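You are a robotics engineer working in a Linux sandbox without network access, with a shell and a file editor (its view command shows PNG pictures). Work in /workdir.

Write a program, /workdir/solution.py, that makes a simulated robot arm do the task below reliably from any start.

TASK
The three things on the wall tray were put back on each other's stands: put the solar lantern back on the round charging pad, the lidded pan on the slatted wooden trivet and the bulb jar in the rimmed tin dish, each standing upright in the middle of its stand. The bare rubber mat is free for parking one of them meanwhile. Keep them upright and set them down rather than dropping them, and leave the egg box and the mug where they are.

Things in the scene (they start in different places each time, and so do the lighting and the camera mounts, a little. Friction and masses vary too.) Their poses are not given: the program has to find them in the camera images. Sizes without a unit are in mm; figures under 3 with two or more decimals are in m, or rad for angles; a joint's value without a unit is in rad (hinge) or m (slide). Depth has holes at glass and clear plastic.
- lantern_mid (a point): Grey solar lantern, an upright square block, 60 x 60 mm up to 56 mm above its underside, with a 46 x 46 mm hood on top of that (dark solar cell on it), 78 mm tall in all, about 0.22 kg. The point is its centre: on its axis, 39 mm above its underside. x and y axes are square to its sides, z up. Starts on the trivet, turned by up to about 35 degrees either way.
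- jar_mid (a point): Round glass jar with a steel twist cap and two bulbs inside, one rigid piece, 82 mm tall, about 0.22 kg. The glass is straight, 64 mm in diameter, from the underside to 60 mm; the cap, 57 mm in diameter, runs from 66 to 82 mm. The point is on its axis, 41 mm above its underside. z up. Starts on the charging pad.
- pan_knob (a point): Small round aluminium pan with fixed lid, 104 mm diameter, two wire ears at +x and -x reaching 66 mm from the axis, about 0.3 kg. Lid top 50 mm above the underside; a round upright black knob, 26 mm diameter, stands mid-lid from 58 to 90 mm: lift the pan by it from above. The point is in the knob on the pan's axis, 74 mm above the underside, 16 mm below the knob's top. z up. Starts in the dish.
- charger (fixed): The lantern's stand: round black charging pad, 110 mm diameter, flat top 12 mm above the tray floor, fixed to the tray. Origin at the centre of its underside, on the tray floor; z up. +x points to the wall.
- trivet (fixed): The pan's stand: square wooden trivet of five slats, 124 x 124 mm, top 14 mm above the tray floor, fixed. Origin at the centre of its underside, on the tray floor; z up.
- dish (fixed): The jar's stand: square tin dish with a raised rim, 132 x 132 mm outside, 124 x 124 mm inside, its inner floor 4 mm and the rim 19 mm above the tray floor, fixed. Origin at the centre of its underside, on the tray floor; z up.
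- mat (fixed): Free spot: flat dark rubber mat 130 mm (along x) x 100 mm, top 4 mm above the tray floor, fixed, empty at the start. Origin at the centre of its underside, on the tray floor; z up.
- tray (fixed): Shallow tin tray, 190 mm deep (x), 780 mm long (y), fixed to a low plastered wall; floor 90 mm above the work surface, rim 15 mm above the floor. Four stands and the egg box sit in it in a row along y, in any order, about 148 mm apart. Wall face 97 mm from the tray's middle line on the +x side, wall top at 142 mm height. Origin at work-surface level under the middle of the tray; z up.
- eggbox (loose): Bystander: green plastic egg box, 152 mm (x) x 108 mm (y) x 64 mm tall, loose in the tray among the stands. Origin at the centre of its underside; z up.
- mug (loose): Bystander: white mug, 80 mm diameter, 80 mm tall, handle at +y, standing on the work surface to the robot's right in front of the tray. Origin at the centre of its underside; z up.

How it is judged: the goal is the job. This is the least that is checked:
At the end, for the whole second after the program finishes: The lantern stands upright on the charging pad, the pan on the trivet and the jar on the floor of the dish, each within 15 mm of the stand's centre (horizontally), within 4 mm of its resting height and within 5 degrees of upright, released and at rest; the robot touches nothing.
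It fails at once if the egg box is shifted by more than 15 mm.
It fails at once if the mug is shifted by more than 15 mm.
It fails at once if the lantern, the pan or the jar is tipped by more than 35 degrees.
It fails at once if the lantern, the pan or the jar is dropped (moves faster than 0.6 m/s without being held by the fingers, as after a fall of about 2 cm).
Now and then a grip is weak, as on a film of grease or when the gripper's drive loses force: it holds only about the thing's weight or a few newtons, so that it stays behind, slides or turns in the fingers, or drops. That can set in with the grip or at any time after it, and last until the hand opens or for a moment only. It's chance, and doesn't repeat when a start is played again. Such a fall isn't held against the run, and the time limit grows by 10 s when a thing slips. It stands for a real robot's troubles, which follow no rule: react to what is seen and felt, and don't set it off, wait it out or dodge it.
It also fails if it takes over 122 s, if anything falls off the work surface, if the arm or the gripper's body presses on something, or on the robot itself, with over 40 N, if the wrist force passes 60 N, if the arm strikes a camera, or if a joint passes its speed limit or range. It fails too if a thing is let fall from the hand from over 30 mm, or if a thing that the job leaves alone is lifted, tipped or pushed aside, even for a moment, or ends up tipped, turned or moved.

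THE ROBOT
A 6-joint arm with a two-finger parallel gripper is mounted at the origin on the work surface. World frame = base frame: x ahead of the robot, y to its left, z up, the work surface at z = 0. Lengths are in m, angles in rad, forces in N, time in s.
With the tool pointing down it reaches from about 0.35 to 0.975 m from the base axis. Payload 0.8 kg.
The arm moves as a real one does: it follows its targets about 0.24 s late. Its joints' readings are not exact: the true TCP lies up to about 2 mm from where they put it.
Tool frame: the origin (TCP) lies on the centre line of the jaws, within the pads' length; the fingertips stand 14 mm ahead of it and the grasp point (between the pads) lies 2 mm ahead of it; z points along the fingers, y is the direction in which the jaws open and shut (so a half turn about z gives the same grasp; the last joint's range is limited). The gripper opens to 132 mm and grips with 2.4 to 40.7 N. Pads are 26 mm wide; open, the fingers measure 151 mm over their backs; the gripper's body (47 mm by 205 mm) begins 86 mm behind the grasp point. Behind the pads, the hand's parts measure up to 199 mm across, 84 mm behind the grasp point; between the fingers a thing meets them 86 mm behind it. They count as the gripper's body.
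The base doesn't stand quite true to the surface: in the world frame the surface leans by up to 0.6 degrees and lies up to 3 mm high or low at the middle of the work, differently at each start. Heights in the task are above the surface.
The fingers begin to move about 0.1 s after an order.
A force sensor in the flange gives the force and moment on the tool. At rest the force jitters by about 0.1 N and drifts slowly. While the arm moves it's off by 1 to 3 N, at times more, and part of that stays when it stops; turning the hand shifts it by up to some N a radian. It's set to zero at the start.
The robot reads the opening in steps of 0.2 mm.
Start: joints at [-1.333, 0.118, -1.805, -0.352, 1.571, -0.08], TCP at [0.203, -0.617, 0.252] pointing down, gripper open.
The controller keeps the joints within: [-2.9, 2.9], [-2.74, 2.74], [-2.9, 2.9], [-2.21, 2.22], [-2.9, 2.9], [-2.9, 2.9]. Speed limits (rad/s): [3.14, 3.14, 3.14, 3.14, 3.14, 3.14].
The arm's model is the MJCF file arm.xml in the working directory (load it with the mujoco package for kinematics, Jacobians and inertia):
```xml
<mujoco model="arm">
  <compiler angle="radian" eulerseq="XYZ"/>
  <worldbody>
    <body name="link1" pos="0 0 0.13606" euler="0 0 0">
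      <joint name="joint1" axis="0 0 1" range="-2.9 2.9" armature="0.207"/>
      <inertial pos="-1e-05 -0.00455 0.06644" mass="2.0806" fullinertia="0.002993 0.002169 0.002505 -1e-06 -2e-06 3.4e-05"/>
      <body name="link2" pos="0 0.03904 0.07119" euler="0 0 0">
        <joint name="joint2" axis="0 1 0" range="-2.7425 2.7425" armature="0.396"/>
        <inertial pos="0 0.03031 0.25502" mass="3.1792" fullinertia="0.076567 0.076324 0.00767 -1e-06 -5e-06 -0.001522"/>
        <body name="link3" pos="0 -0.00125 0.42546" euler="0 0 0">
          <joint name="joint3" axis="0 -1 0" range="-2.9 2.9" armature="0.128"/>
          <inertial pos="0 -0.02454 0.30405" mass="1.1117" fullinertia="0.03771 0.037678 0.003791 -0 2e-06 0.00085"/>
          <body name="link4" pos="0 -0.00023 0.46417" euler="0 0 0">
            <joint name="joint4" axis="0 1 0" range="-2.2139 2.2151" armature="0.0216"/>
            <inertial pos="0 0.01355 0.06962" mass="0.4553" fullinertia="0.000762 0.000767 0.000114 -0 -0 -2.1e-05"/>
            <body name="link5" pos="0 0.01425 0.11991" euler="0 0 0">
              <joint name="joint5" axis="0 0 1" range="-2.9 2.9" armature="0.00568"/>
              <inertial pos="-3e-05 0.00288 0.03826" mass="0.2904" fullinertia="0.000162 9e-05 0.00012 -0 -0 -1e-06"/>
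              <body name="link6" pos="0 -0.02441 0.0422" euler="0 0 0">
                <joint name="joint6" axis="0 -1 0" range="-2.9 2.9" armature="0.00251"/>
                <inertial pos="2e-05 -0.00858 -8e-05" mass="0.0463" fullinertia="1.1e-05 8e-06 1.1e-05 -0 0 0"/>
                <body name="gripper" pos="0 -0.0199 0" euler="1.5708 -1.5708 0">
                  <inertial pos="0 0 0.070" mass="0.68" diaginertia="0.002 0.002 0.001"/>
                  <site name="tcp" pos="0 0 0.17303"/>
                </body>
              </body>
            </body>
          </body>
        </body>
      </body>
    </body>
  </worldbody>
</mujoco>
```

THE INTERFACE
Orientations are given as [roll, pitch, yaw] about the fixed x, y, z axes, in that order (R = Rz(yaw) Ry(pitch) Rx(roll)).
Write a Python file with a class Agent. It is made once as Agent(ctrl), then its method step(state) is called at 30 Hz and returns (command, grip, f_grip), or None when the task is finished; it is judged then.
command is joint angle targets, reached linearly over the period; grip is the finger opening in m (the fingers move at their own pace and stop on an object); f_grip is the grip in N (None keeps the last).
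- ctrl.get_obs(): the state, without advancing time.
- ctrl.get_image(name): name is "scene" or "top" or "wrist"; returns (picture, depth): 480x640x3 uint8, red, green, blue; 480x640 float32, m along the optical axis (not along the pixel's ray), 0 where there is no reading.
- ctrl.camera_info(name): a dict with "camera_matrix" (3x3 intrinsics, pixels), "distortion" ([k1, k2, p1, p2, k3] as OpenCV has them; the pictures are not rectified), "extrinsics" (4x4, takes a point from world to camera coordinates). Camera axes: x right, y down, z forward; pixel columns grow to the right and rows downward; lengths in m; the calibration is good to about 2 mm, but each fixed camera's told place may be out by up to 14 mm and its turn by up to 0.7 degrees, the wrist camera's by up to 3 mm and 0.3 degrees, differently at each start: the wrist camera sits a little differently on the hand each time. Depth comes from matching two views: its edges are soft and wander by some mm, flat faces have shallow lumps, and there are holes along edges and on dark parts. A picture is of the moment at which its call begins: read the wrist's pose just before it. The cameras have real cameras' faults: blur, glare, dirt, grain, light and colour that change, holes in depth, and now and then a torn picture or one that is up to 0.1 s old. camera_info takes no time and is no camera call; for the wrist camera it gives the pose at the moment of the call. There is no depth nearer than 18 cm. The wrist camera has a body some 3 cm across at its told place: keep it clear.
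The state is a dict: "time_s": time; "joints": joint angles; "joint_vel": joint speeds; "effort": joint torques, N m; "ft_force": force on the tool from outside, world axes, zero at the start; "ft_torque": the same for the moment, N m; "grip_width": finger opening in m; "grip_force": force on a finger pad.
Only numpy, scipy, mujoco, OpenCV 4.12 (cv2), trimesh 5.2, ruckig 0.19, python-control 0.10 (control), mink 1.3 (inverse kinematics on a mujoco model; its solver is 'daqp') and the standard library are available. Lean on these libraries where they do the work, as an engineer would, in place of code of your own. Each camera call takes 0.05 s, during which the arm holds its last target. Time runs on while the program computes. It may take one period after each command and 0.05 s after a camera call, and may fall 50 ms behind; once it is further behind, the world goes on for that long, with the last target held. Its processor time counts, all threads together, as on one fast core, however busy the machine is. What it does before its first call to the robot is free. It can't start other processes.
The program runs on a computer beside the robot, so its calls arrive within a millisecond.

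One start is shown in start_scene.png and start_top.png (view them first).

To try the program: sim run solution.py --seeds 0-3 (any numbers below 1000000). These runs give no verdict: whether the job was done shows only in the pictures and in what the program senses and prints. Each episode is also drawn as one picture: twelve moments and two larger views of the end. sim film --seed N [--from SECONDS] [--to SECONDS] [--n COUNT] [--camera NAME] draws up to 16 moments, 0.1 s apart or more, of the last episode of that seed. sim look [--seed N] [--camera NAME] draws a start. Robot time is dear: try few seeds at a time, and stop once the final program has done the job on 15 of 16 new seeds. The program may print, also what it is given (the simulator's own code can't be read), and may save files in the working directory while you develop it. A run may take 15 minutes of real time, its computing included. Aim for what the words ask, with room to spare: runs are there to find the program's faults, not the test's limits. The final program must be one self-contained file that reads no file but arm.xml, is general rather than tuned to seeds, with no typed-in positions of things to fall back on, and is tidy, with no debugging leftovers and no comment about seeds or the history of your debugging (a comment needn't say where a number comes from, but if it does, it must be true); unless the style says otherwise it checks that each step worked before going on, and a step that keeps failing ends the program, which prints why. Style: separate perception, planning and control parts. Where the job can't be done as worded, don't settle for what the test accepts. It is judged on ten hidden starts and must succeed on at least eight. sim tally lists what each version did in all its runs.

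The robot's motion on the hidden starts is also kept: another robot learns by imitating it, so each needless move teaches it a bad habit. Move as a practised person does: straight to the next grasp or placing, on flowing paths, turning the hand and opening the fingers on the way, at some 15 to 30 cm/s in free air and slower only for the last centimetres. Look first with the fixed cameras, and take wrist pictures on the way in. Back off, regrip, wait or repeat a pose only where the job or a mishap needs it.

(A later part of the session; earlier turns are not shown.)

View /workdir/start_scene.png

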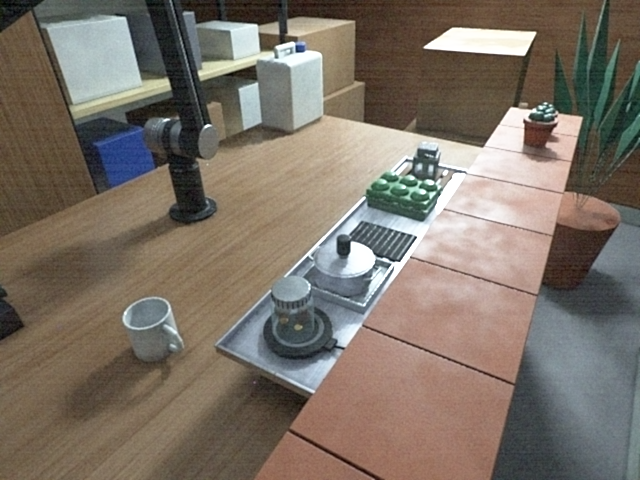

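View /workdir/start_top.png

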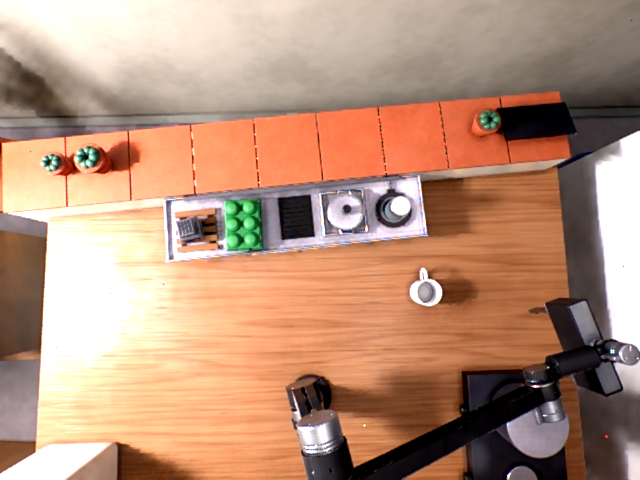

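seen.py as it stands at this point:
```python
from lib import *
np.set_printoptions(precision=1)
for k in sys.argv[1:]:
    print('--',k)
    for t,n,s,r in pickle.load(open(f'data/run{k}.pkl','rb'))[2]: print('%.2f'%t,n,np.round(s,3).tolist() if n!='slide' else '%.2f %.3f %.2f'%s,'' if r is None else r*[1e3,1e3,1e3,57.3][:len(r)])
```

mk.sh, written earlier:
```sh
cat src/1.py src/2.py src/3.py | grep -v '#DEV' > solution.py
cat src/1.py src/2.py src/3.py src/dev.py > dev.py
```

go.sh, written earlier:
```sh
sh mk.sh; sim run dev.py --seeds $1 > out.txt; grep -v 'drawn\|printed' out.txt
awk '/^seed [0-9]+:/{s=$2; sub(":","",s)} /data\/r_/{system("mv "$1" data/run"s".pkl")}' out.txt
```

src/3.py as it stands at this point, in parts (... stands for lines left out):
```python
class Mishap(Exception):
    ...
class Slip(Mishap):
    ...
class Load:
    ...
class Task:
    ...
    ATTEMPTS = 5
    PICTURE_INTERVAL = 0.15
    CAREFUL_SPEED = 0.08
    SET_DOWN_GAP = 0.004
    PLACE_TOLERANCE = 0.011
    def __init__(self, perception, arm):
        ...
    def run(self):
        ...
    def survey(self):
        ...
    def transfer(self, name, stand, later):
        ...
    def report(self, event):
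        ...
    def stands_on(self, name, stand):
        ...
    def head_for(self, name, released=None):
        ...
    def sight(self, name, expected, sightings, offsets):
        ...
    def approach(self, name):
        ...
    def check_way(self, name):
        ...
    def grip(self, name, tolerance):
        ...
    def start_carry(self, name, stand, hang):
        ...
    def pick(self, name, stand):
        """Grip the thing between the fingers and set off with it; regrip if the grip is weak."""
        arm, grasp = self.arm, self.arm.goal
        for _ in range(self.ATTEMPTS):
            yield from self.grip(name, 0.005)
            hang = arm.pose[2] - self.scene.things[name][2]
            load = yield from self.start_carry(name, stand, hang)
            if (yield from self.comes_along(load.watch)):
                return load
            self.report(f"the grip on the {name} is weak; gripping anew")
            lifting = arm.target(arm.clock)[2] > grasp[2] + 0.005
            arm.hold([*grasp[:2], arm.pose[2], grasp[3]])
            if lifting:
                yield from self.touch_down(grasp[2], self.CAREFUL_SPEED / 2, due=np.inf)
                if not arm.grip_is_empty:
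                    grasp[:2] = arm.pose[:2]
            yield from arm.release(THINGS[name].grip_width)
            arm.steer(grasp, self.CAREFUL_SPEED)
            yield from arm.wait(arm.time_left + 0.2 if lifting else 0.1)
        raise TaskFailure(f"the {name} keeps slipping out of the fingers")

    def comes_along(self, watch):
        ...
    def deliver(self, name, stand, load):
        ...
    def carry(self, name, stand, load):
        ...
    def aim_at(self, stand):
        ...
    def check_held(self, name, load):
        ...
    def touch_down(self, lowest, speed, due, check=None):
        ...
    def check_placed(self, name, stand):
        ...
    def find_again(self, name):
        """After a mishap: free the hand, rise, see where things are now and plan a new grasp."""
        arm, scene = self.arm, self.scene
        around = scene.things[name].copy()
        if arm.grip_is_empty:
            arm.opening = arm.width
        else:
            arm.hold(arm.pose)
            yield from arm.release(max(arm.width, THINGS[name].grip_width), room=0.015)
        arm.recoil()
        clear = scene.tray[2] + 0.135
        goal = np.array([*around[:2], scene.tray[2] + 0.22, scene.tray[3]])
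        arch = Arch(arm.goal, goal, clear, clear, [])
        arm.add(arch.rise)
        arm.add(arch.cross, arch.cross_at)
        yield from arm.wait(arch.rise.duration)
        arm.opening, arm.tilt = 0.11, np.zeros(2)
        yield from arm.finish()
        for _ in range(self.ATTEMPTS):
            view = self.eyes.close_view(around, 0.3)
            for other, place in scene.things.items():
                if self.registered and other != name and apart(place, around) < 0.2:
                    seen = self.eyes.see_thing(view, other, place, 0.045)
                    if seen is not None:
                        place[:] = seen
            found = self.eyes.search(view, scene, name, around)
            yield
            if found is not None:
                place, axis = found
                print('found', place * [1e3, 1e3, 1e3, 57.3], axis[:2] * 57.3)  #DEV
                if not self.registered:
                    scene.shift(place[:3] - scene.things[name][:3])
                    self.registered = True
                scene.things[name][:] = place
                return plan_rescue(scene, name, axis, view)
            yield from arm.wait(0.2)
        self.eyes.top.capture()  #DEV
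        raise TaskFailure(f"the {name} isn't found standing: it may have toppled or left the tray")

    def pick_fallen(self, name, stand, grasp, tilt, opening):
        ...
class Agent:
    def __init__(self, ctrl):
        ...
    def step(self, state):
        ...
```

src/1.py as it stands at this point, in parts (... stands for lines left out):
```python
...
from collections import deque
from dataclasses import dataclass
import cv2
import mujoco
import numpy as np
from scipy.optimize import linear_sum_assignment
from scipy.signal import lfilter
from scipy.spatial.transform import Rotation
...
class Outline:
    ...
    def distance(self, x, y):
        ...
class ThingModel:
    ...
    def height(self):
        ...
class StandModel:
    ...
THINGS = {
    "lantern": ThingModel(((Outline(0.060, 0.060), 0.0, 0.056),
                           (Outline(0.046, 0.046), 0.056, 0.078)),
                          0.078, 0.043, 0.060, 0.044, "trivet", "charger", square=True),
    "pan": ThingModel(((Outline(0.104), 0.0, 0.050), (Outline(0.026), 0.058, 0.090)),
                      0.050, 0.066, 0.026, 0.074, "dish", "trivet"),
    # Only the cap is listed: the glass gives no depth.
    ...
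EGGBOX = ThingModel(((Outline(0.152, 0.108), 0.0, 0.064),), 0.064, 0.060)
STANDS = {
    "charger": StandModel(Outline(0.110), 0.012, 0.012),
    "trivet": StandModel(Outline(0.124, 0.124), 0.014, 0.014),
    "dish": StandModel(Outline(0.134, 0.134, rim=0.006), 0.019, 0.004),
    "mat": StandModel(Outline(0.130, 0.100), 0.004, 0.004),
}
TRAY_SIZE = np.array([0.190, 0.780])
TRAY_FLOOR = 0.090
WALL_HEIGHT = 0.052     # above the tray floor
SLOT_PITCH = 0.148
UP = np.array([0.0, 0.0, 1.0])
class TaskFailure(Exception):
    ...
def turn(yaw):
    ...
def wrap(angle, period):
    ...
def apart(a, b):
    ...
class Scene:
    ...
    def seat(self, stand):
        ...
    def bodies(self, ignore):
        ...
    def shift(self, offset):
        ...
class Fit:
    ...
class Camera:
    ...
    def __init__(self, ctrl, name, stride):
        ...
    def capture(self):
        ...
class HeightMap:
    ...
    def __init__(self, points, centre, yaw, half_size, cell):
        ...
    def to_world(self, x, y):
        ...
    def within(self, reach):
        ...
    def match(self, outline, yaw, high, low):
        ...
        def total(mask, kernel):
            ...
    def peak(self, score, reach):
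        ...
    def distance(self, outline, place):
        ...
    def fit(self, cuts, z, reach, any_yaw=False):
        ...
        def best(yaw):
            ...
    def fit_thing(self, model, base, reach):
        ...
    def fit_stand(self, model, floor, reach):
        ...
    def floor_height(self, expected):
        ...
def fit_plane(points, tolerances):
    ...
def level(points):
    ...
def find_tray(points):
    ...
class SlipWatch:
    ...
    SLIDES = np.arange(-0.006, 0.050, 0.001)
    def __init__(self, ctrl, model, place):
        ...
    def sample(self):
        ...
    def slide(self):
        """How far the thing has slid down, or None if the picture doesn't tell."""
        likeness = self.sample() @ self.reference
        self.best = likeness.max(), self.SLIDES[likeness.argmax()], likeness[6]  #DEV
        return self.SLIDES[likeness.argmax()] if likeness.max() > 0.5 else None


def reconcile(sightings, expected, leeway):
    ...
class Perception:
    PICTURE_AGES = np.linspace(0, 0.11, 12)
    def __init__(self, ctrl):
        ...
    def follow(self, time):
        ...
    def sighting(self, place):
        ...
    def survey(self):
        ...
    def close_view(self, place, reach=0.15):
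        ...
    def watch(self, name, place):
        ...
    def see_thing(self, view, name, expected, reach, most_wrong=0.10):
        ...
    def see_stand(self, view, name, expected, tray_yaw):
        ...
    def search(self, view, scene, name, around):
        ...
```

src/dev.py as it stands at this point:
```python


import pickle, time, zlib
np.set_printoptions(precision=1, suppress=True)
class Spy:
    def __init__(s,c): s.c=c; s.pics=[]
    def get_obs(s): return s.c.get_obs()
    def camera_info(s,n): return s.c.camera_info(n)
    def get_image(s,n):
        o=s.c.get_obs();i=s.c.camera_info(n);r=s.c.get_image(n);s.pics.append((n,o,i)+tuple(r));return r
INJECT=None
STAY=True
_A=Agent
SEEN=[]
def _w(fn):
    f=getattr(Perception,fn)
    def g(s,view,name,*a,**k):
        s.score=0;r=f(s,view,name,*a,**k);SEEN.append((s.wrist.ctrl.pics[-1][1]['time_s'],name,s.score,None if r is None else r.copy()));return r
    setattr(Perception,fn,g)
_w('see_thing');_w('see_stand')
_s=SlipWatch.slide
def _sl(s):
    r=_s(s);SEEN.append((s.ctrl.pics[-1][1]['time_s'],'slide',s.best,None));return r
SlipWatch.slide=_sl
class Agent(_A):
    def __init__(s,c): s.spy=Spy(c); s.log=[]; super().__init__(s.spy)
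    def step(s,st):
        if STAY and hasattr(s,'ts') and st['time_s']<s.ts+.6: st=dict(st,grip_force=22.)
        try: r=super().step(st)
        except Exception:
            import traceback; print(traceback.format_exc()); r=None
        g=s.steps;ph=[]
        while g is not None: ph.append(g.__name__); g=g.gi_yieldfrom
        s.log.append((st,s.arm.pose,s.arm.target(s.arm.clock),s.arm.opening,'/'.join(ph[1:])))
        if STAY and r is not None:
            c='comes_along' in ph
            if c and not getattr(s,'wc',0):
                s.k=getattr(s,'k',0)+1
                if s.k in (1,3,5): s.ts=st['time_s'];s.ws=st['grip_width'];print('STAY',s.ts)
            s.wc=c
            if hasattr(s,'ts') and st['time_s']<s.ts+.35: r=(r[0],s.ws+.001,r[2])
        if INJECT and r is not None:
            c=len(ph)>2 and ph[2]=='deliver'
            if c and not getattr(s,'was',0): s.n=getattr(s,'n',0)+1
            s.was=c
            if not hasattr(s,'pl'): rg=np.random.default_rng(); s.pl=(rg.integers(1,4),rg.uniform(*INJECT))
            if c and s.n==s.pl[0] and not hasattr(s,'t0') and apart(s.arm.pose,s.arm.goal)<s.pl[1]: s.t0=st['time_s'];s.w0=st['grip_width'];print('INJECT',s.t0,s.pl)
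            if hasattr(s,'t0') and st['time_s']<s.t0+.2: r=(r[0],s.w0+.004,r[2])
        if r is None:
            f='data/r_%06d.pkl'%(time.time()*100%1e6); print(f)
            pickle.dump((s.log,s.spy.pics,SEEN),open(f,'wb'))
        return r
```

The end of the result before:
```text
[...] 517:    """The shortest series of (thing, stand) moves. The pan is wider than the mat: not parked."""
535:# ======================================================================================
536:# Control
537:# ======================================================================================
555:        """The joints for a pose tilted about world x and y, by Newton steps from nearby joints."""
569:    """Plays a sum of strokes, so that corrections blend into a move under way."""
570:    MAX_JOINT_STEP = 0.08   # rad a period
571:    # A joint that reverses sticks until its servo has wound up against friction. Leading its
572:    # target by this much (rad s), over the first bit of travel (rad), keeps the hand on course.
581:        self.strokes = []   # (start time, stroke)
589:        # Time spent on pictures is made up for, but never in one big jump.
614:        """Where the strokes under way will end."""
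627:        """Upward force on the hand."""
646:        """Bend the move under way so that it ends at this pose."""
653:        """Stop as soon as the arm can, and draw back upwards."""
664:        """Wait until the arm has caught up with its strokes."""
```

```bash
cd /workdir; python seen.py 19 | grep slide; python - <<'E'
import pickle,numpy as np
np.set_printoptions(precision=1,suppress=True,linewidth=160)
for l in pickle.load(open('data/run19.pkl','rb'))[0]:
    s=l[0]
    if 3.9<s['time_s']<5.9 or 23.9<s['time_s']<24.6:print('%.2f'%s['time_s'],l[1][:3]*1e3,l[2][:3]*1e3,s['ft_force'],'%.1f %.1f'%(s['grip_width']*1e3,s['grip_force']),l[4][9:])
E
python plot.py 19 23 26
```

View /workdir/pics/w.png

```text
4.12 slide 0.74 0.011 -0.05 
11.90 slide 0.98 0.000 0.98 
16.65 slide 1.00 0.000 1.00 
17.97 slide 0.97 0.000 0.97 
24.27 slide 0.52 0.000 0.52 
24.52 slide 0.55 0.001 0.47 
28.52 slide 0.99 0.000 0.99 
29.13 slide 0.97 0.000 0.97 
3.92 [ 498.7 -253.9  149.2] [ 498.4 -254.1  155.7] [-1.3  0.2 -0.6] 60.6 22.0 pick/comes_along
3.95 [ 498.2 -253.8  148.9] [ 498.4 -254.1  160. ] [-1.8  0.6 -0.9] 60.8 22.0 pick/comes_along
3.98 [ 497.7 -253.7  148.9] [ 498.4 -254.1  165.2] [-1.4  0.3 -0.8] 60.8 22.0 pick/comes_along
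4.02 [ 496.8 -253.5  149.5] [ 498.4 -254.1  171.1] [-1.9  0.7 -0.4] 60.8 22.0 pick/comes_along
4.05 [ 496.2 -253.5  150.7] [ 498.4 -254.   177.4] [-1.9  0.3 -1.9] 60.8 22.0 pick/comes_along
4.08 [ 496.2 -253.6  153. ] [ 498.5 -253.6  183.7] [-1.4 -0.7 -1.4] 60.8 22.0 pick/comes_along
4.12 [ 496.6 -253.7  156.2] [ 498.6 -252.6  190.1] [-1.1  0.  -1.8] 60.8 22.0 pick/comes_along
4.20 [ 497.9 -254.   167.1] [ 498.4 -254.1  167.1] [-2.   1.5 -1. ] 60.8 22.0 pick/touch_down
4.23 [ 498.4 -254.2  171.8] [ 498.4 -254.1  167.1] [-0.9  0.7 -0.4] 60.8 22.0 pick/touch_down
4.27 [ 498.9 -254.5  176.2] [ 498.4 -254.1  166.6] [-3. -0.  0.] 60.8 22.0 pick/touch_down
4.30 [ 500.6 -255.3  178.5] [ 498.4 -254.1  165.5] [-1.1  0.4  3. ] 58.6 22.0 pick/touch_down
4.33 [ 500.4 -254.2  176.7] [ 498.4 -254.1  164.2] [ 0.3 -0.7  2.1] 53.9 22.0 pick/touch_down
4.37 [ 497.2 -254.1  173.1] [ 498.4 -254.1  162.9] [-13.3   5.8  21.1] 48.2 15.4 pick/touch_down
4.40 [ 497.6 -254.6  173.3] [ 498.4 -254.1  161.5] [-4.   1.8  1.2] 45.9 22.0 pick/touch_down
4.43 [ 499.  -255.3  173.3] [ 498.4 -254.1  160.2] [-3.5  1.4  9.4] 45.9 22.9 pick/touch_down
4.47 [ 499.4 -255.5  173.3] [ 498.4 -254.1  174.3] [-4.2  2.3  6.2] 45.9 22.9 pick/release
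4.50 [ 500.5 -255.9  173.3] [ 498.4 -254.1  174.3] [-2.7  1.6  6.5] 45.9 23.6 pick/release
4.53 [ 501.2 -256.2  173.3] [ 498.4 -254.1  174.3] [-3.   1.3  6.5] 45.9 24.4 pick/release
4.57 [ 501.  -256.1  173.5] [ 498.4 -254.1  174.3] [-1.2 -0.   2.2] 45.9 23.3 pick/release
4.60 [ 500.2 -256.5  173.5] [ 498.4 -254.1  174.3] [-1.6  0.8  2.5] 48.2 1.2 pick/release
4.63 [ 499.  -257.9  173.7] [ 498.4 -254.1  174.3] [0.  0.2 0.8] 53.0 0.7 pick/release
4.67 [ 498.1 -259.1  173.8] [ 498.4 -254.1  174.3] [-0.9 -1.3  2. ] 58.6 0.9 pick/release
4.70 [ 497.5 -259.4  173.7] [ 498.4 -254.1  174.3] [-1.1 -1.   1.9] 65.0 1.2 pick/wait
4.73 [ 496.7 -260.3  173.7] [ 498.4 -254.1  174.1] [-0.7 -0.9  3.8] 71.5 1.5 pick/wait
4.77 [ 495.6 -261.9  173.7] [ 498.5 -254.2  173.2] [-1.  -0.8  1.9] 78.3 1.3 pick/wait
4.80 [ 494.8 -263.7  173.8] [ 498.5 -254.3  171.2] [-1.4 -2.3  3. ] 84.6 1.7 pick/wait
4.83 [ 494.8 -263.5  174. ] [ 498.6 -254.4  168.6] [-2.3 -2.5  1.7] 88.5 0.7 pick/wait
4.87 [ 496.  -260.   173.1] [ 498.7 -254.5  166. ] [-4.  -0.8  4. ] 90.3 2.6 pick/wait
4.90 [ 497.1 -257.2  172.3] [ 498.8 -254.7  163.3] [-2.9  0.7  1.7] 91.2 1.0 pick/wait
4.93 [ 498.4 -255.8  171.8] [ 498.9 -254.8  160.7] [-3.3 -0.3  3.2] 91.5 1.9 pick/wait
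4.97 [ 499.2 -256.1  171.9] [ 499. -255.  158.] [-3.4  0.3  4.6] 91.7 2.6 pick/wait
5.00 [ 500.3 -256.7  172. ] [ 499.1 -255.1  155.3] [-4.3 -0.3  6.5] 91.9 3.7 pick/wait
5.03 [ 501.5 -256.5  171.9] [ 499.2 -255.3  152.7] [-4.3  0.4  7.7] 91.9 4.5 pick/wait
5.07 [ 502.9 -256.1  171.7] [ 499.3 -255.4  150.4] [-5.1  0.7 10.8] 91.9 5.8 pick/wait
5.10 [ 504.2 -256.5  171.8] [ 499.4 -255.5  149.1] [-6.   1.3 11.6] 91.9 6.1 pick/wait
5.13 [ 505.6 -256.7  171.7] [ 499.4 -255.5  148.8] [-6.4  1.3 14. ] 91.9 7.4 pick/wait
5.17 [ 507.  -257.1  171.7] [ 499.4 -255.5  148.7] [-6.2  0.7 15.2] 92.1 8.1 pick/wait
5.20 [ 508.3 -257.3  171.7] [ 499.4 -255.5  148.7] [-6.9  1.4 16.5] 92.1 8.8 pick/wait
5.23 [ 509.5 -257.4  171.6] [ 499.4 -255.5  148.7] [-6.7  2.2 17.7] 92.1 9.0 pick/wait
5.27 [ 510.5 -257.6  171.6] [ 499.4 -255.5  148.7] [-7.   1.7 18.7] 92.1 9.4 pick/wait
5.30 [ 511.3 -257.7  171.6] [ 499.4 -255.5  148.7] [-7.7  2.1 19.9] 92.1 9.9 pick/wait
5.33 [ 511.7 -257.9  171.6] [ 499.4 -255.5  148.7] [-7.5  2.  19.9] 92.1 9.9 pick/wait
5.37 [ 512.5 -258.   171.6] [ 499.4 -255.5  148.7] [-6.8  1.8 20.1] 92.1 10.3 pick/grip/close/wait
5.40 [ 512.9 -258.2  171.6] [ 499.4 -255.5  148.7] [-6.6  1.8 19.9] 92.1 10.1 pick/grip/close/wait
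5.43 [ 513.1 -258.2  171.6] [ 499.4 -255.5  148.7] [-7.6  2.  19.7] 92.1 10.1 pick/grip/close/wait
5.47 [ 513.5 -257.9  171.5] [ 499.4 -255.5  148.7] [-7.9  2.1 20.6] 92.1 9.8 pick/grip/close/wait
5.50 [ 514.  -257.2  171.4] [ 499.4 -255.5  148.7] [-7.   2.3 19.3] 89.7 9.8 pick/grip/close/wait
5.53 [ 514.8 -256.1  171.4] [ 499.4 -255.5  148.7] [-7.2  3.4 19.3] 85.0 9.9 pick/grip/close/wait
5.57 [ 515.7 -255.1  171.5] [ 499.4 -255.5  148.7] [-7.4  3.2 20.2] 79.4 10.6 pick/grip/close
5.60 [ 516.2 -254.9  172. ] [ 499.4 -255.5  148.7] [-7.2  2.8 20.1] 73.0 10.7 pick/grip/close
5.63 [ 516.  -255.8  172.8] [ 499.4 -255.5  148.7] [-9.1 -0.3 18.3] 66.4 9.0 pick/grip/close
5.67 [ 517.3 -253.   172.5] [ 499.4 -255.5  148.7] [-8.3  2.5 22.6] 59.7 11.5 pick/grip/close
5.70 [ 517.9 -252.   172.8] [ 499.4 -255.5  148.7] [-4.5  4.2 19. ] 53.0 10.8 pick/grip/close
5.73 [ 518.9 -252.7  173.3] [ 499.4 -255.5  148.7] [-9.5  5.7 26.2] 48.6 50.8 pick/grip/close
5.77 [ 519.5 -253.3  173.3] [ 499.4 -255.5  148.7] [-3.7  3.3 16.7] 48.6 48.8 pick/grip/close
5.80 [ 519.6 -253.6  173.3] [ 499.4 -255.5  148.7] [-2.8  1.8 16.8] 48.6 49.0 pick/grip/close
5.83 [ 519.6 -253.6  173.3] [ 519.6 -253.6  173.3] [-3.4  2.  17.7] 48.6 49.0 find_again/release
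5.87 [ 519.6 -253.6  173.3] [ 519.6 -253.6  173.3] [-3.8  2.6 18.2] 48.6 49.2 find_again/release
23.93 [559.6 326.1 153.2] [558.9 325.8 152.3] [-2.  -0.6  1.8] 63.7 22.0 pick/comes_along
23.97 [559.6 326.1 153.2] [558.9 325.8 153.5] [-2.  -0.4  1.7] 63.7 22.0 pick/comes_along
24.00 [559.6 326.1 153.2] [558.9 325.8 155.7] [-1.2  0.1  0.6] 64.2 22.0 pick/comes_along
24.03 [559.2 326.  152.6] [558.9 325.8 159. ] [-1.   0.5 -0.3] 64.4 22.0 pick/comes_along
24.07 [558.6 325.9 152.1] [558.9 325.8 163.3] [-0.8 -0.1 -0.2] 64.6 22.0 pick/comes_along
24.10 [558.1 325.9 151.9] [558.9 325.8 168.5] [-0.7 -0.4 -0.5] 64.6 22.0 pick/comes_along
24.13 [557.2 325.7 152.1] [558.9 325.8 174.3] [-0.2  0.3 -0.9] 64.6 22.0 pick/comes_along
24.17 [556.5 325.3 152.9] [558.9 325.8 180.4] [-0.7  0.1 -1.2] 64.6 22.0 pick/comes_along
24.20 [556.3 325.2 154.8] [558.9 325.6 186.3] [-1.3  0.2 -1.6] 64.6 22.0 pick/comes_along
24.23 [556.7 325.2 158. ] [558.8 325.  191.6] [-1.5  0.1 -1.8] 64.6 22.0 pick/comes_along
24.27 [557.5 325.1 162.1] [558.7 323.7 196.1] [-1.7  0.3 -1.2] 64.6 22.0 pick/comes_along
24.35 [558.8 325.4 174.4] [558.1 318.5 201.8] [-1.4 -0.1 -2.3] 63.9 22.0 deliver/carry
24.38 [558.8 325.2 178.3] [557.6 314.3 203.2] [-1.1  0.5 -1.6] 62.8 22.0 deliver/carry
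24.42 [558.7 324.  181.4] [557.  309.  203.7] [-0.6  0.8 -1.9] 62.8 22.0 deliver/carry
24.45 [558.4 321.6 183.8] [556.3 302.7 203.8] [-0.6  1.  -1.6] 62.8 22.0 deliver/carry
24.48 [557.7 318.1 185.7] [555.5 295.4 203.8] [-2.2 -0.2 -2.9] 62.8 22.0 deliver/carry
24.52 [557.8 314.2 187.8] [554.6 287.3 203.8] [-1.9  0.9 -4.3] 62.8 22.0 deliver/carry
```

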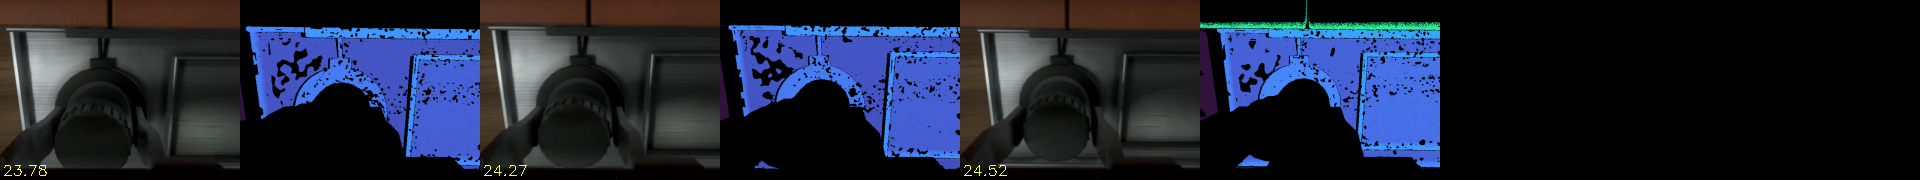

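```bash
cd /workdir; python - <<'E'
def rep(s,a,b):
    assert s.count(a)==1,(s.count(a),a); return s.replace(a,b)
s=open('src/3.py').read()
a=s.index('            self.report(f"the grip on the');b=s.index('        raise TaskFailure(f"the {name} keeps slipping out')
s=s[:a]+'''            if arm.target(arm.clock)[2] > grasp[2] + 0.010:
                yield from self.put_back(grasp)
                raise Mishap(f"the {name} slipped as it was lifted")
            # The hand hasn't begun to move, so the thing still stands where it was.
            self.report(f"the grip on the {name} is weak; gripping anew")
            arm.hold(grasp)
            yield from arm.release(THINGS[name].grip_width)
            yield from arm.wait(0.1)
'''+s[b:]
s=rep(s,'''the {name} keeps slipping out of the fingers")
''','''the grip on the {name} stays weak")

    def put_back(self, grasp):
        """Break off a lift, and lower whatever is still in the fingers until it stands."""
        arm = self.arm
        coast = 0.25 * (arm.target(arm.clock)[2] - arm.pose[2])
        arm.hold([*grasp[:2], arm.pose[2] + coast, grasp[3]])
        yield from arm.wait(0.25)
        if not arm.grip_is_empty:
            yield from self.touch_down(grasp[2], self.CAREFUL_SPEED / 2, due=np.inf)
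''')
s=rep(s,"            arm.hold(arm.pose)\n","            arm.hold(arm.pose + [0, 0, 0.003, 0])    # a fingertip that presses would drag it\n".replace("drag it","drag"))
open('src/3.py','w').write(s)
s=open('src/1.py').read()
s=rep(s,"        return self.SLIDES[likeness.argmax()] if likeness.max() > 0.5 else None\n",'''        slide = self.SLIDES[likeness.argmax()]
        # Dirt on the lens also stays put, so "no slide" needs the better likeness.
        return slide if likeness.max() > (0.75 if abs(slide) < 0.0035 else 0.5) else None
''')
open('src/1.py','w').write(s)
E
sed -i 's/s.k in (1,3,5)/s.k in (1,2,3)/' src/dev.py; sh go.sh 18-19
```

```text
seed 18: ran (47.32 s, 0.57 s of it while the program computed)
  peaks (forces smoothed over 0.04 s; joint_speed as a share of its limit): {'wrist_N': 9.98, 'joint_speed': 0.27}
    STAY 5.5583
    2 touch 21.2 6.4 s: the lantern slipped as it was lifted
    found [557.9 302.6 110.2  -0.5] [-0.5 -0.1]
    2 touch 0.5 on mat [ 3.  -3.1  0.1] [ 2.9 -3.6  4.3]
    16.2 s: the lantern is on the mat, 4 mm from its middle
    STAY 17.95
    2 touch 8.6 19.4 s: the pan slipped as it was lifted
    found [ 519.6 -131.3   99.5    0. ] [-0.3  0.2]
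    2 touch 1.0 on trivet [ 4.6 -2.   0.7] None
    28.1 s: the pan is on the trivet, 5 mm from its middle
    STAY 29.7833
    2 touch 16.3 31.1 s: the jar slipped as it was lifted
    found [552.1 168.  108.1   0. ] [-0.7  0.3]
    2 touch 0.6 on dish [ 2.9 -3.2  0.3] [ 2.9 -3.2  4.2]
    39.5 s: the jar is on the dish, 4 mm from its middle
    2 touch 1.7 on charger [ 2.7 -1.4  0.3] [ 2.3 -0.7 12.4]
    45.4 s: the lantern is on the charger, 3 mm from its middle
    Done: each thing stands on its own stand.
    data/r_019287.pkl
seed 19: ran (44.5 s, 0.47 s of it while the program computed)
  peaks (forces smoothed over 0.04 s; joint_speed as a share of its limit): {'wrist_N': 9.69, 'joint_speed': 0.19}
    STAY 3.55
    2 touch 19.2 4.4 s: the lantern slipped as it was lifted
    found [ 497.9 -251.4  104.9   -8.3] [ 0.  -0.4]
    2 touch 0.6 on mat [3.1 1.6 0.1] [3.2 1.  4.1]
    12.9 s: the lantern is on the mat, 3 mm from its middle
    STAY 14.4583
    2 touch 9.3 16.0 s: the pan slipped as it was lifted
    found [546.5 181.5  97.7   0. ] [-0.6 -0.1]
    2 touch 0.9 on trivet [3.9 0.3 0.5] None
    24.6 s: the pan is on the trivet, 4 mm from its middle
    STAY 27.8917
    2 touch 8.9 29.5 s: the jar slipped as it was lifted
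    found [564.5 324.6 106.2   0. ] [-0.8 -0.5]
    2 touch 0.7 on dish [ 3.  -1.   0.2] [ 3. -1.  4.]
    37.3 s: the jar is on the dish, 3 mm from its middle
    2 touch 1.8 on charger [3.  0.8 0.3] [ 2.1  1.1 11.9]
    42.6 s: the lantern is on the charger, 3 mm from its middle
    Done: each thing stands on its own stand.
    data/r_019031.pkl
2 run
```

```bash
cd /workdir; sh mk.sh; grep -n 'DEV\|seed\|self.score\|self.best' solution.py; awk 'length>100{print FNR}' solution.py; md5sum solution.py; sim run solution.py --seeds 100-107
```

```text
15947f5b449356c964104f495d0971e1  solution.py
seed 100: ran (26.68 s, 0.17 s of it while the program computed)
  peaks (forces smoothed over 0.04 s; joint_speed as a share of its limit): {'wrist_N': 8.53, 'joint_speed': 0.2}
  printed:
    7.6 s: the jar is on the mat, 3 mm from its middle
    12.9 s: the lantern is on the charger, 3 mm from its middle
    18.8 s: the pan is on the trivet, 3 mm from its middle
    20.5 s: the grip on the jar is weak; gripping anew
    25.0 s: the jar is on the dish, 5 mm from its middle
    Done: each thing stands on its own stand.
seed 101: ran (26.5 s, 0.17 s of it while the program computed)
  peaks (forces smoothed over 0.04 s; joint_speed as a share of its limit): {'wrist_N': 8.88, 'joint_speed': 0.35}
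  printed:
    6.6 s: the lantern is on the mat, 4 mm from its middle
    12.0 s: the pan is on the trivet, 5 mm from its middle
    18.9 s: the jar is on the dish, 1 mm from its middle
    24.8 s: the lantern is on the charger, 5 mm from its middle
    Done: each thing stands on its own stand.
seed 102: ran (27.93 s, 0.1 s of it while the program computed)
  peaks (forces smoothed over 0.04 s; joint_speed as a share of its limit): {'wrist_N': 6.38, 'joint_speed': 0.2}
  printed:
    8.0 s: the lantern is on the mat, 4 mm from its middle
    13.6 s: the pan is on the trivet, 3 mm from its middle
    18.8 s: the jar is on the dish, 3 mm from its middle
    26.3 s: the lantern is on the charger, 1 mm from its middle
    Done: each thing stands on its own stand.
seed 103: ran (26.93 s, 0.12 s of it while the program computed)
  peaks (forces smoothed over 0.04 s; joint_speed as a share of its limit): {'wrist_N': 14.16, 'joint_speed': 0.25}
  printed:
    8.2 s: the lantern is on the mat, 3 mm from its middle
    12.7 s: the pan is on the trivet, 3 mm from its middle
    18.4 s: the jar is on the dish, 3 mm from its middle
    20.2 s: the grip on the lantern is weak; gripping anew
    25.3 s: the lantern is on the charger, 6 mm from its middle
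    Done: each thing stands on its own stand.
seed 104: ran (28.36 s, 0.11 s of it while the program computed)
  peaks (forces smoothed over 0.04 s; joint_speed as a share of its limit): {'wrist_N': 5.98, 'joint_speed': 0.24}
  printed:
    8.1 s: the jar is on the mat, 3 mm from its middle
    13.3 s: the lantern is on the charger, 3 mm from its middle
    19.7 s: the pan is on the trivet, 3 mm from its middle
    26.7 s: the jar is on the dish, 3 mm from its middle
    Done: each thing stands on its own stand.
seed 105: ran (27.52 s, 0.12 s of it while the program computed)
  peaks (forces smoothed over 0.04 s; joint_speed as a share of its limit): {'wrist_N': 8.38, 'joint_speed': 0.35}
  printed:
    8.0 s: the jar is on the mat, 5 mm from its middle
    14.5 s: the lantern is on the charger, 7 mm from its middle
    20.6 s: the pan is on the trivet, 3 mm from its middle
    25.9 s: the jar is on the dish, 6 mm from its middle
    Done: each thing stands on its own stand.
seed 106: ran (29.25 s, 0.13 s of it while the program computed)
  peaks (forces smoothed over 0.04 s; joint_speed as a share of its limit): {'wrist_N': 9.42, 'joint_speed': 0.22}
  printed:
    9.2 s: the lantern is on the mat, 0 mm from its middle
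    14.9 s: the pan is on the trivet, 3 mm from its middle
    21.0 s: the jar is on the dish, 4 mm from its middle
    27.6 s: the lantern is on the charger, 3 mm from its middle
    Done: each thing stands on its own stand.
seed 107: ran (28.88 s, 0.12 s of it while the program computed)
  peaks (forces smoothed over 0.04 s; joint_speed as a share of its limit): {'wrist_N': 4.89, 'joint_speed': 0.43}
  printed:
    8.7 s: the lantern is on the mat, 4 mm from its middle
    14.5 s: the pan is on the trivet, 2 mm from its middle
    21.1 s: the jar is on the dish, 4 mm from its middle
    27.2 s: the lantern is on the charger, 3 mm from its middle
    Done: each thing stands on its own stand.
seed 100 drawn, picture: /workdir/pics/film_51_100.png
seed 101 drawn, picture: /workdir/pics/film_51_101.png
seed 102 drawn, picture: /workdir/pics/film_51_102.png
seed 103 drawn, picture: /workdir/pics/film_51_103.png
seed 104 drawn, picture: /workdir/pics/film_51_104.png
seed 105 drawn, picture: /workdir/pics/film_51_105.png
seed 106 drawn, picture: /workdir/pics/film_51_106.png
seed 107 drawn, picture: /workdir/pics/film_51_107.png
8 run
```

```bash
cd /workdir; sim run solution.py --seeds 108-115 | grep -v 'drawn\|printed'; sim tally | tail -3; python - <<'E'
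import cv2,glob,numpy as np
T=[]
for s in range(100,116):
    im=cv2.imread(glob.glob(f'pics/film_*_{s}.png')[0])
    x=np.hstack([cv2.resize(im[675:,:600],(320,240)),cv2.resize(im[810:940,730:1090],(665,240),interpolation=2)]);cv2.putText(x,str(s),(325,20),0,.7,(0,255,255),2);T.append(x)
cv2.imwrite('pics/ends.png',np.vstack([np.hstack(T[i:i+2]) for i in range(0,16,2)]))
E
```

View /workdir/pics/ends.png

```text
seed 108: ran (25.41 s, 0.21 s of it while the program computed)
  peaks (forces smoothed over 0.04 s; joint_speed as a share of its limit): {'wrist_N': 8.54, 'joint_speed': 0.24}
    7.0 s: the jar is on the mat, 3 mm from its middle
    12.4 s: the lantern is on the charger, 4 mm from its middle
    18.0 s: the pan is on the trivet, 2 mm from its middle
    23.7 s: the jar is on the dish, 2 mm from its middle
    Done: each thing stands on its own stand.
seed 109: ran (25.88 s, 0.13 s of it while the program computed)
  peaks (forces smoothed over 0.04 s; joint_speed as a share of its limit): {'wrist_N': 6.7, 'joint_speed': 0.28}
    7.8 s: the jar is on the mat, 7 mm from its middle
    13.0 s: the lantern is on the charger, 5 mm from its middle
    18.8 s: the pan is on the trivet, 5 mm from its middle
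    24.3 s: the jar is on the dish, 7 mm from its middle
    Done: each thing stands on its own stand.
seed 110: ran (25.23 s, 0.1 s of it while the program computed)
  peaks (forces smoothed over 0.04 s; joint_speed as a share of its limit): {'wrist_N': 13.08, 'joint_speed': 0.2}
    8.1 s: the lantern is on the mat, 4 mm from its middle
    13.0 s: the pan is on the trivet, 4 mm from its middle
    18.3 s: the jar is on the dish, 3 mm from its middle
    23.6 s: the lantern is on the charger, 3 mm from its middle
    Done: each thing stands on its own stand.
seed 111: ran (27.93 s, 0.13 s of it while the program computed)
  peaks (forces smoothed over 0.04 s; joint_speed as a share of its limit): {'wrist_N': 11.79, 'joint_speed': 0.26}
    8.3 s: the lantern is on the mat, 5 mm from its middle
    13.7 s: the pan is on the trivet, 3 mm from its middle
    19.6 s: the jar is on the dish, 2 mm from its middle
    26.3 s: the lantern is on the charger, 6 mm from its middle
    Done: each thing stands on its own stand.
seed 112: ran (25.32 s, 0.12 s of it while the program computed)
  peaks (forces smoothed over 0.04 s; joint_speed as a share of its limit): {'wrist_N': 10.72, 'joint_speed': 0.5}
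    8.0 s: the lantern is on the mat, 5 mm from its middle
    13.5 s: the pan is on the trivet, 5 mm from its middle
    18.2 s: the jar is on the dish, 5 mm from its middle
    23.7 s: the lantern is on the charger, 5 mm from its middle
    Done: each thing stands on its own stand.
seed 113: ran (25.48 s, 0.12 s of it while the program computed)
  peaks (forces smoothed over 0.04 s; joint_speed as a share of its limit): {'wrist_N': 10.69, 'joint_speed': 0.23}
    7.8 s: the lantern is on the mat, 4 mm from its middle
    12.2 s: the pan is on the trivet, 3 mm from its middle
    17.7 s: the jar is on the dish, 5 mm from its middle
    23.9 s: the lantern is on the charger, 5 mm from its middle
    Done: each thing stands on its own stand.
seed 114: ran (27.91 s, 0.11 s of it while the program computed)
  peaks (forces smoothed over 0.04 s; joint_speed as a share of its limit): {'wrist_N': 8.32, 'joint_speed': 0.21}
    6.7 s: the lantern is on the mat, 4 mm from its middle
    14.1 s: the pan is on the trivet, 3 mm from its middle
    19.8 s: the jar is on the dish, 3 mm from its middle
    26.2 s: the lantern is on the charger, 4 mm from its middle
    Done: each thing stands on its own stand.
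seed 115: ran (27.95 s, 0.12 s of it while the program computed)
  peaks (forces smoothed over 0.04 s; joint_speed as a share of its limit): {'wrist_N': 7.9, 'joint_speed': 0.47}
    4.0 s: the grip on the lantern is weak; gripping anew
    8.7 s: the lantern is on the mat, 3 mm from its middle
    13.2 s: the pan is on the trivet, 4 mm from its middle
    20.7 s: the jar is on the dish, 3 mm from its middle
    26.3 s: the lantern is on the charger, 3 mm from its middle
    Done: each thing stands on its own stand.
8 run
version 11, dev.py: 1 runs, on seeds 19; peak wrist force 22 N, highest fall 0 mm, largest shift of a thing to be left alone 0 mm
version 12, dev.py: 2 runs, on seeds 18-19; peak wrist force 10 N, highest fall 0 mm, largest shift of a thing to be left alone 0 mm
version 13, solution.py as it stands: 16 runs, on seeds 100-115; peak wrist force 14 N, highest fall 0 mm, largest shift of a thing to be left alone 0 mm
```

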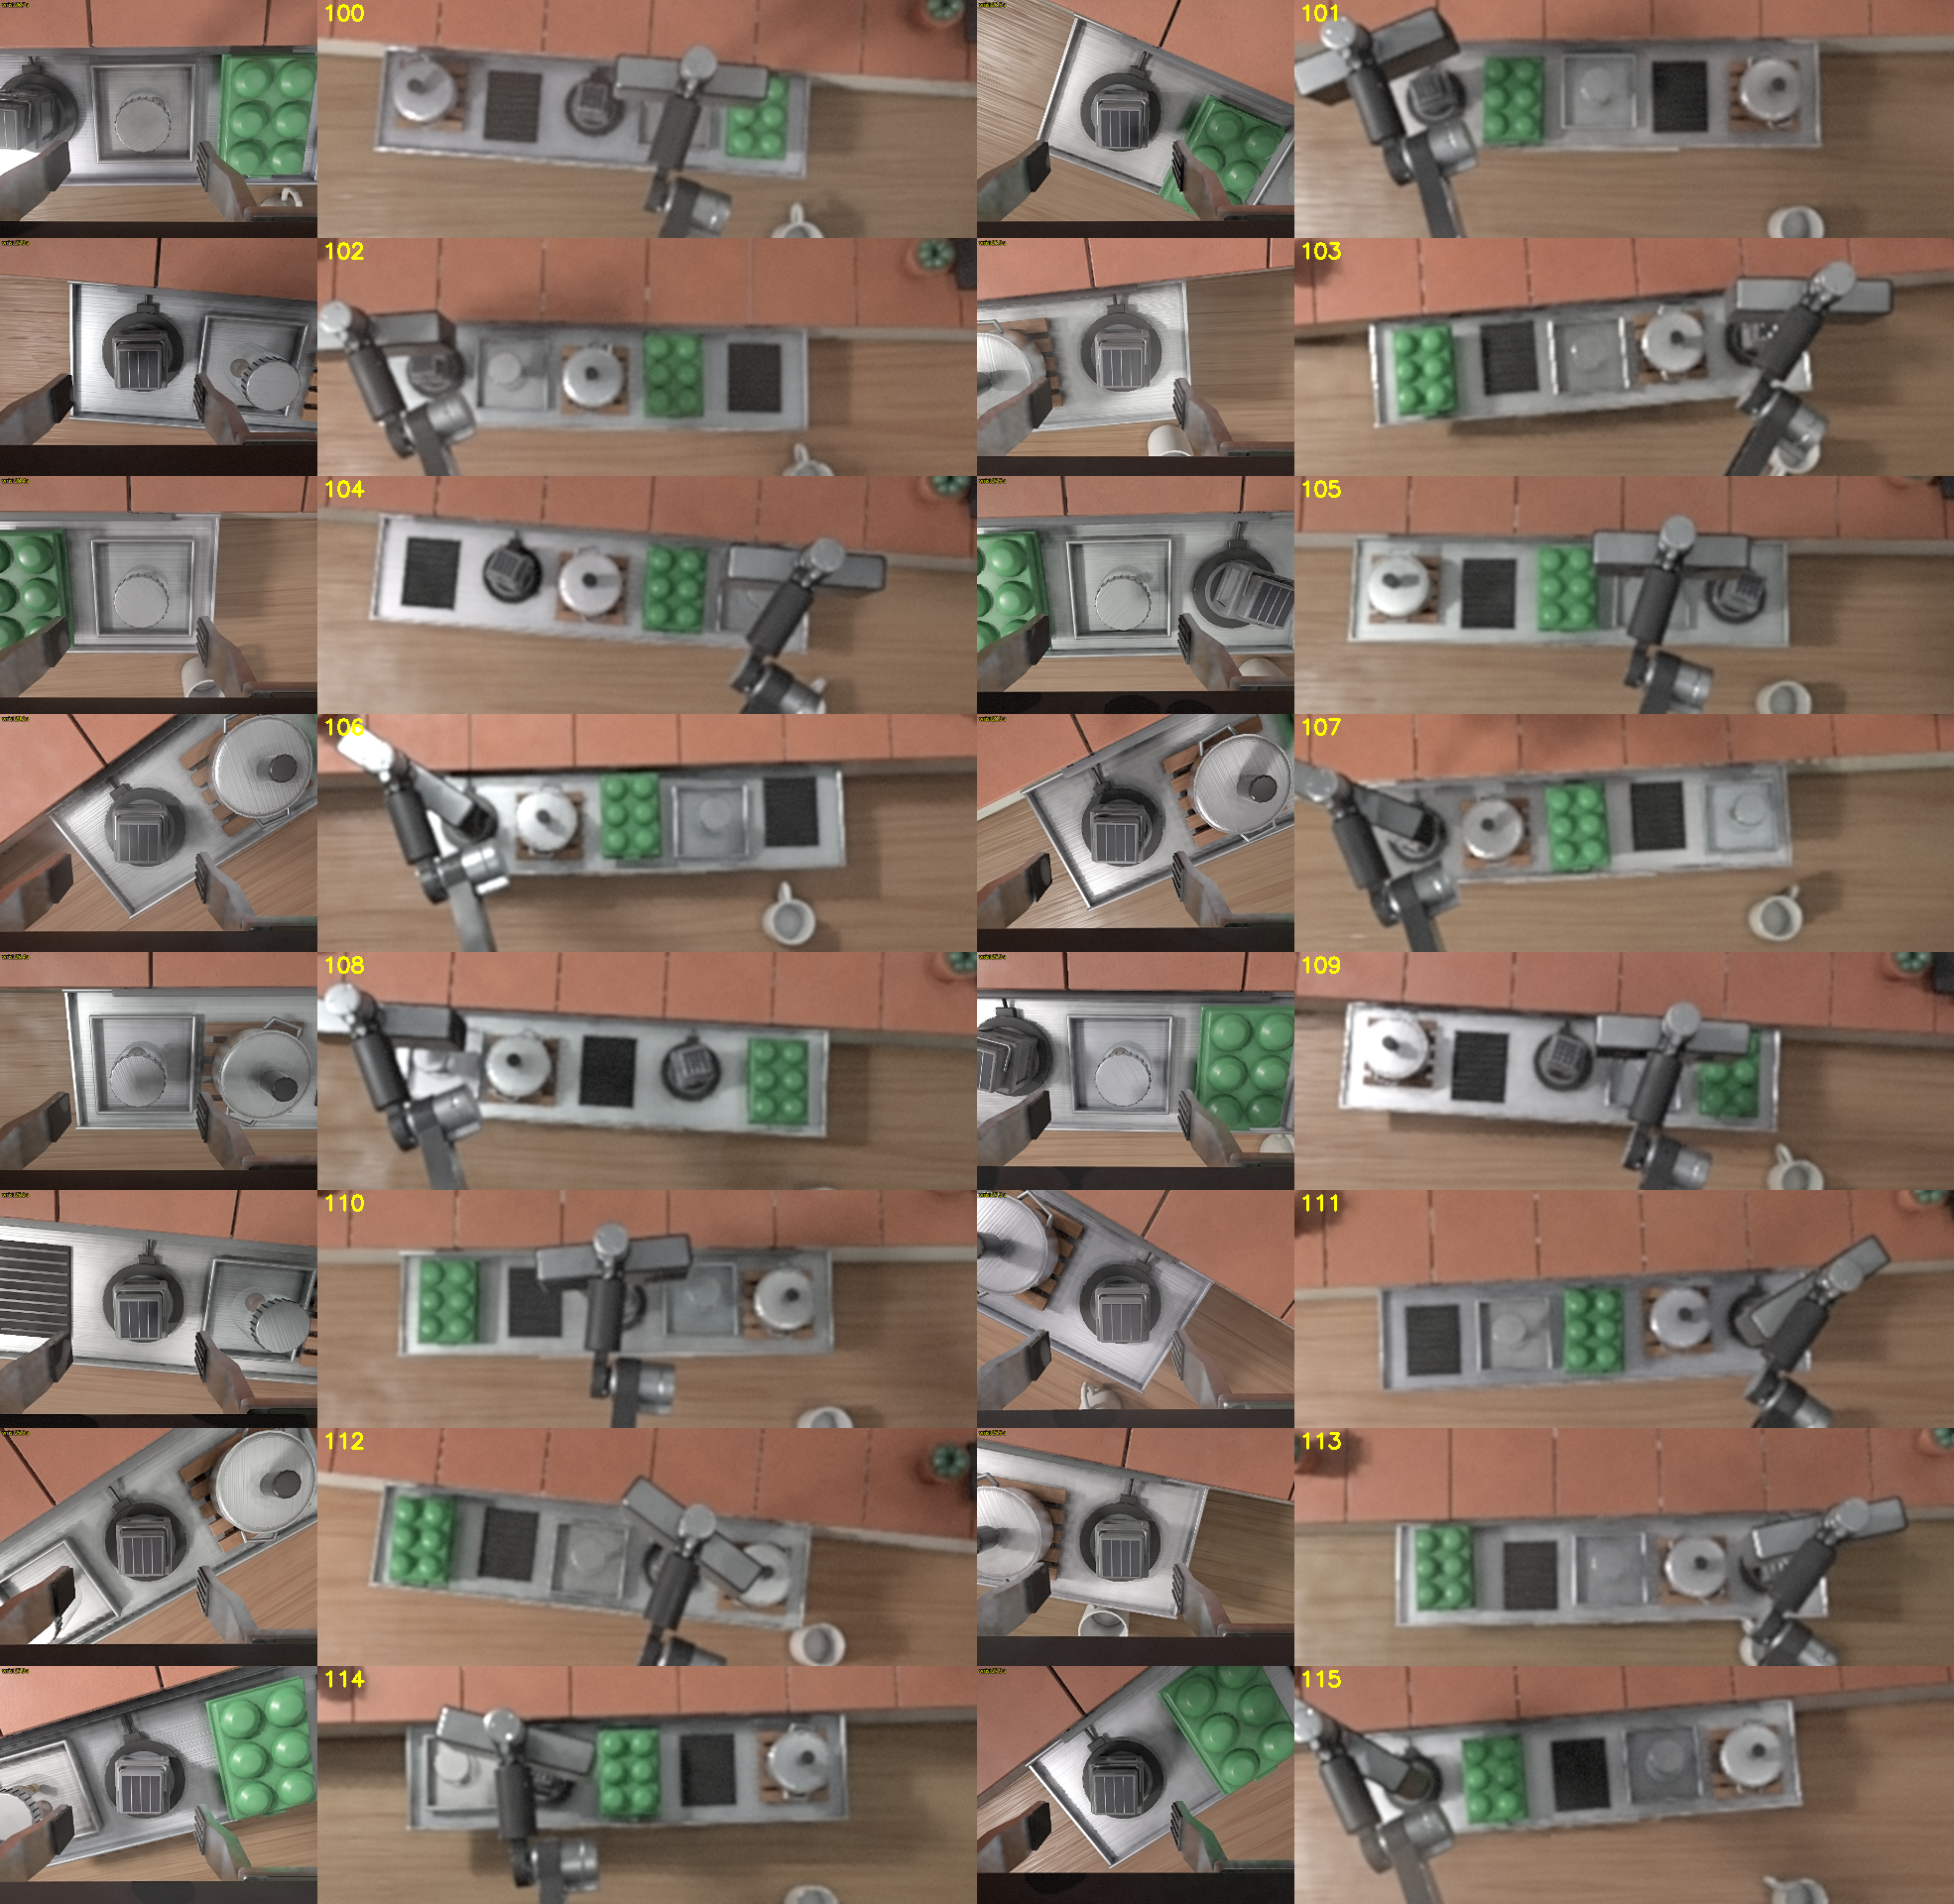

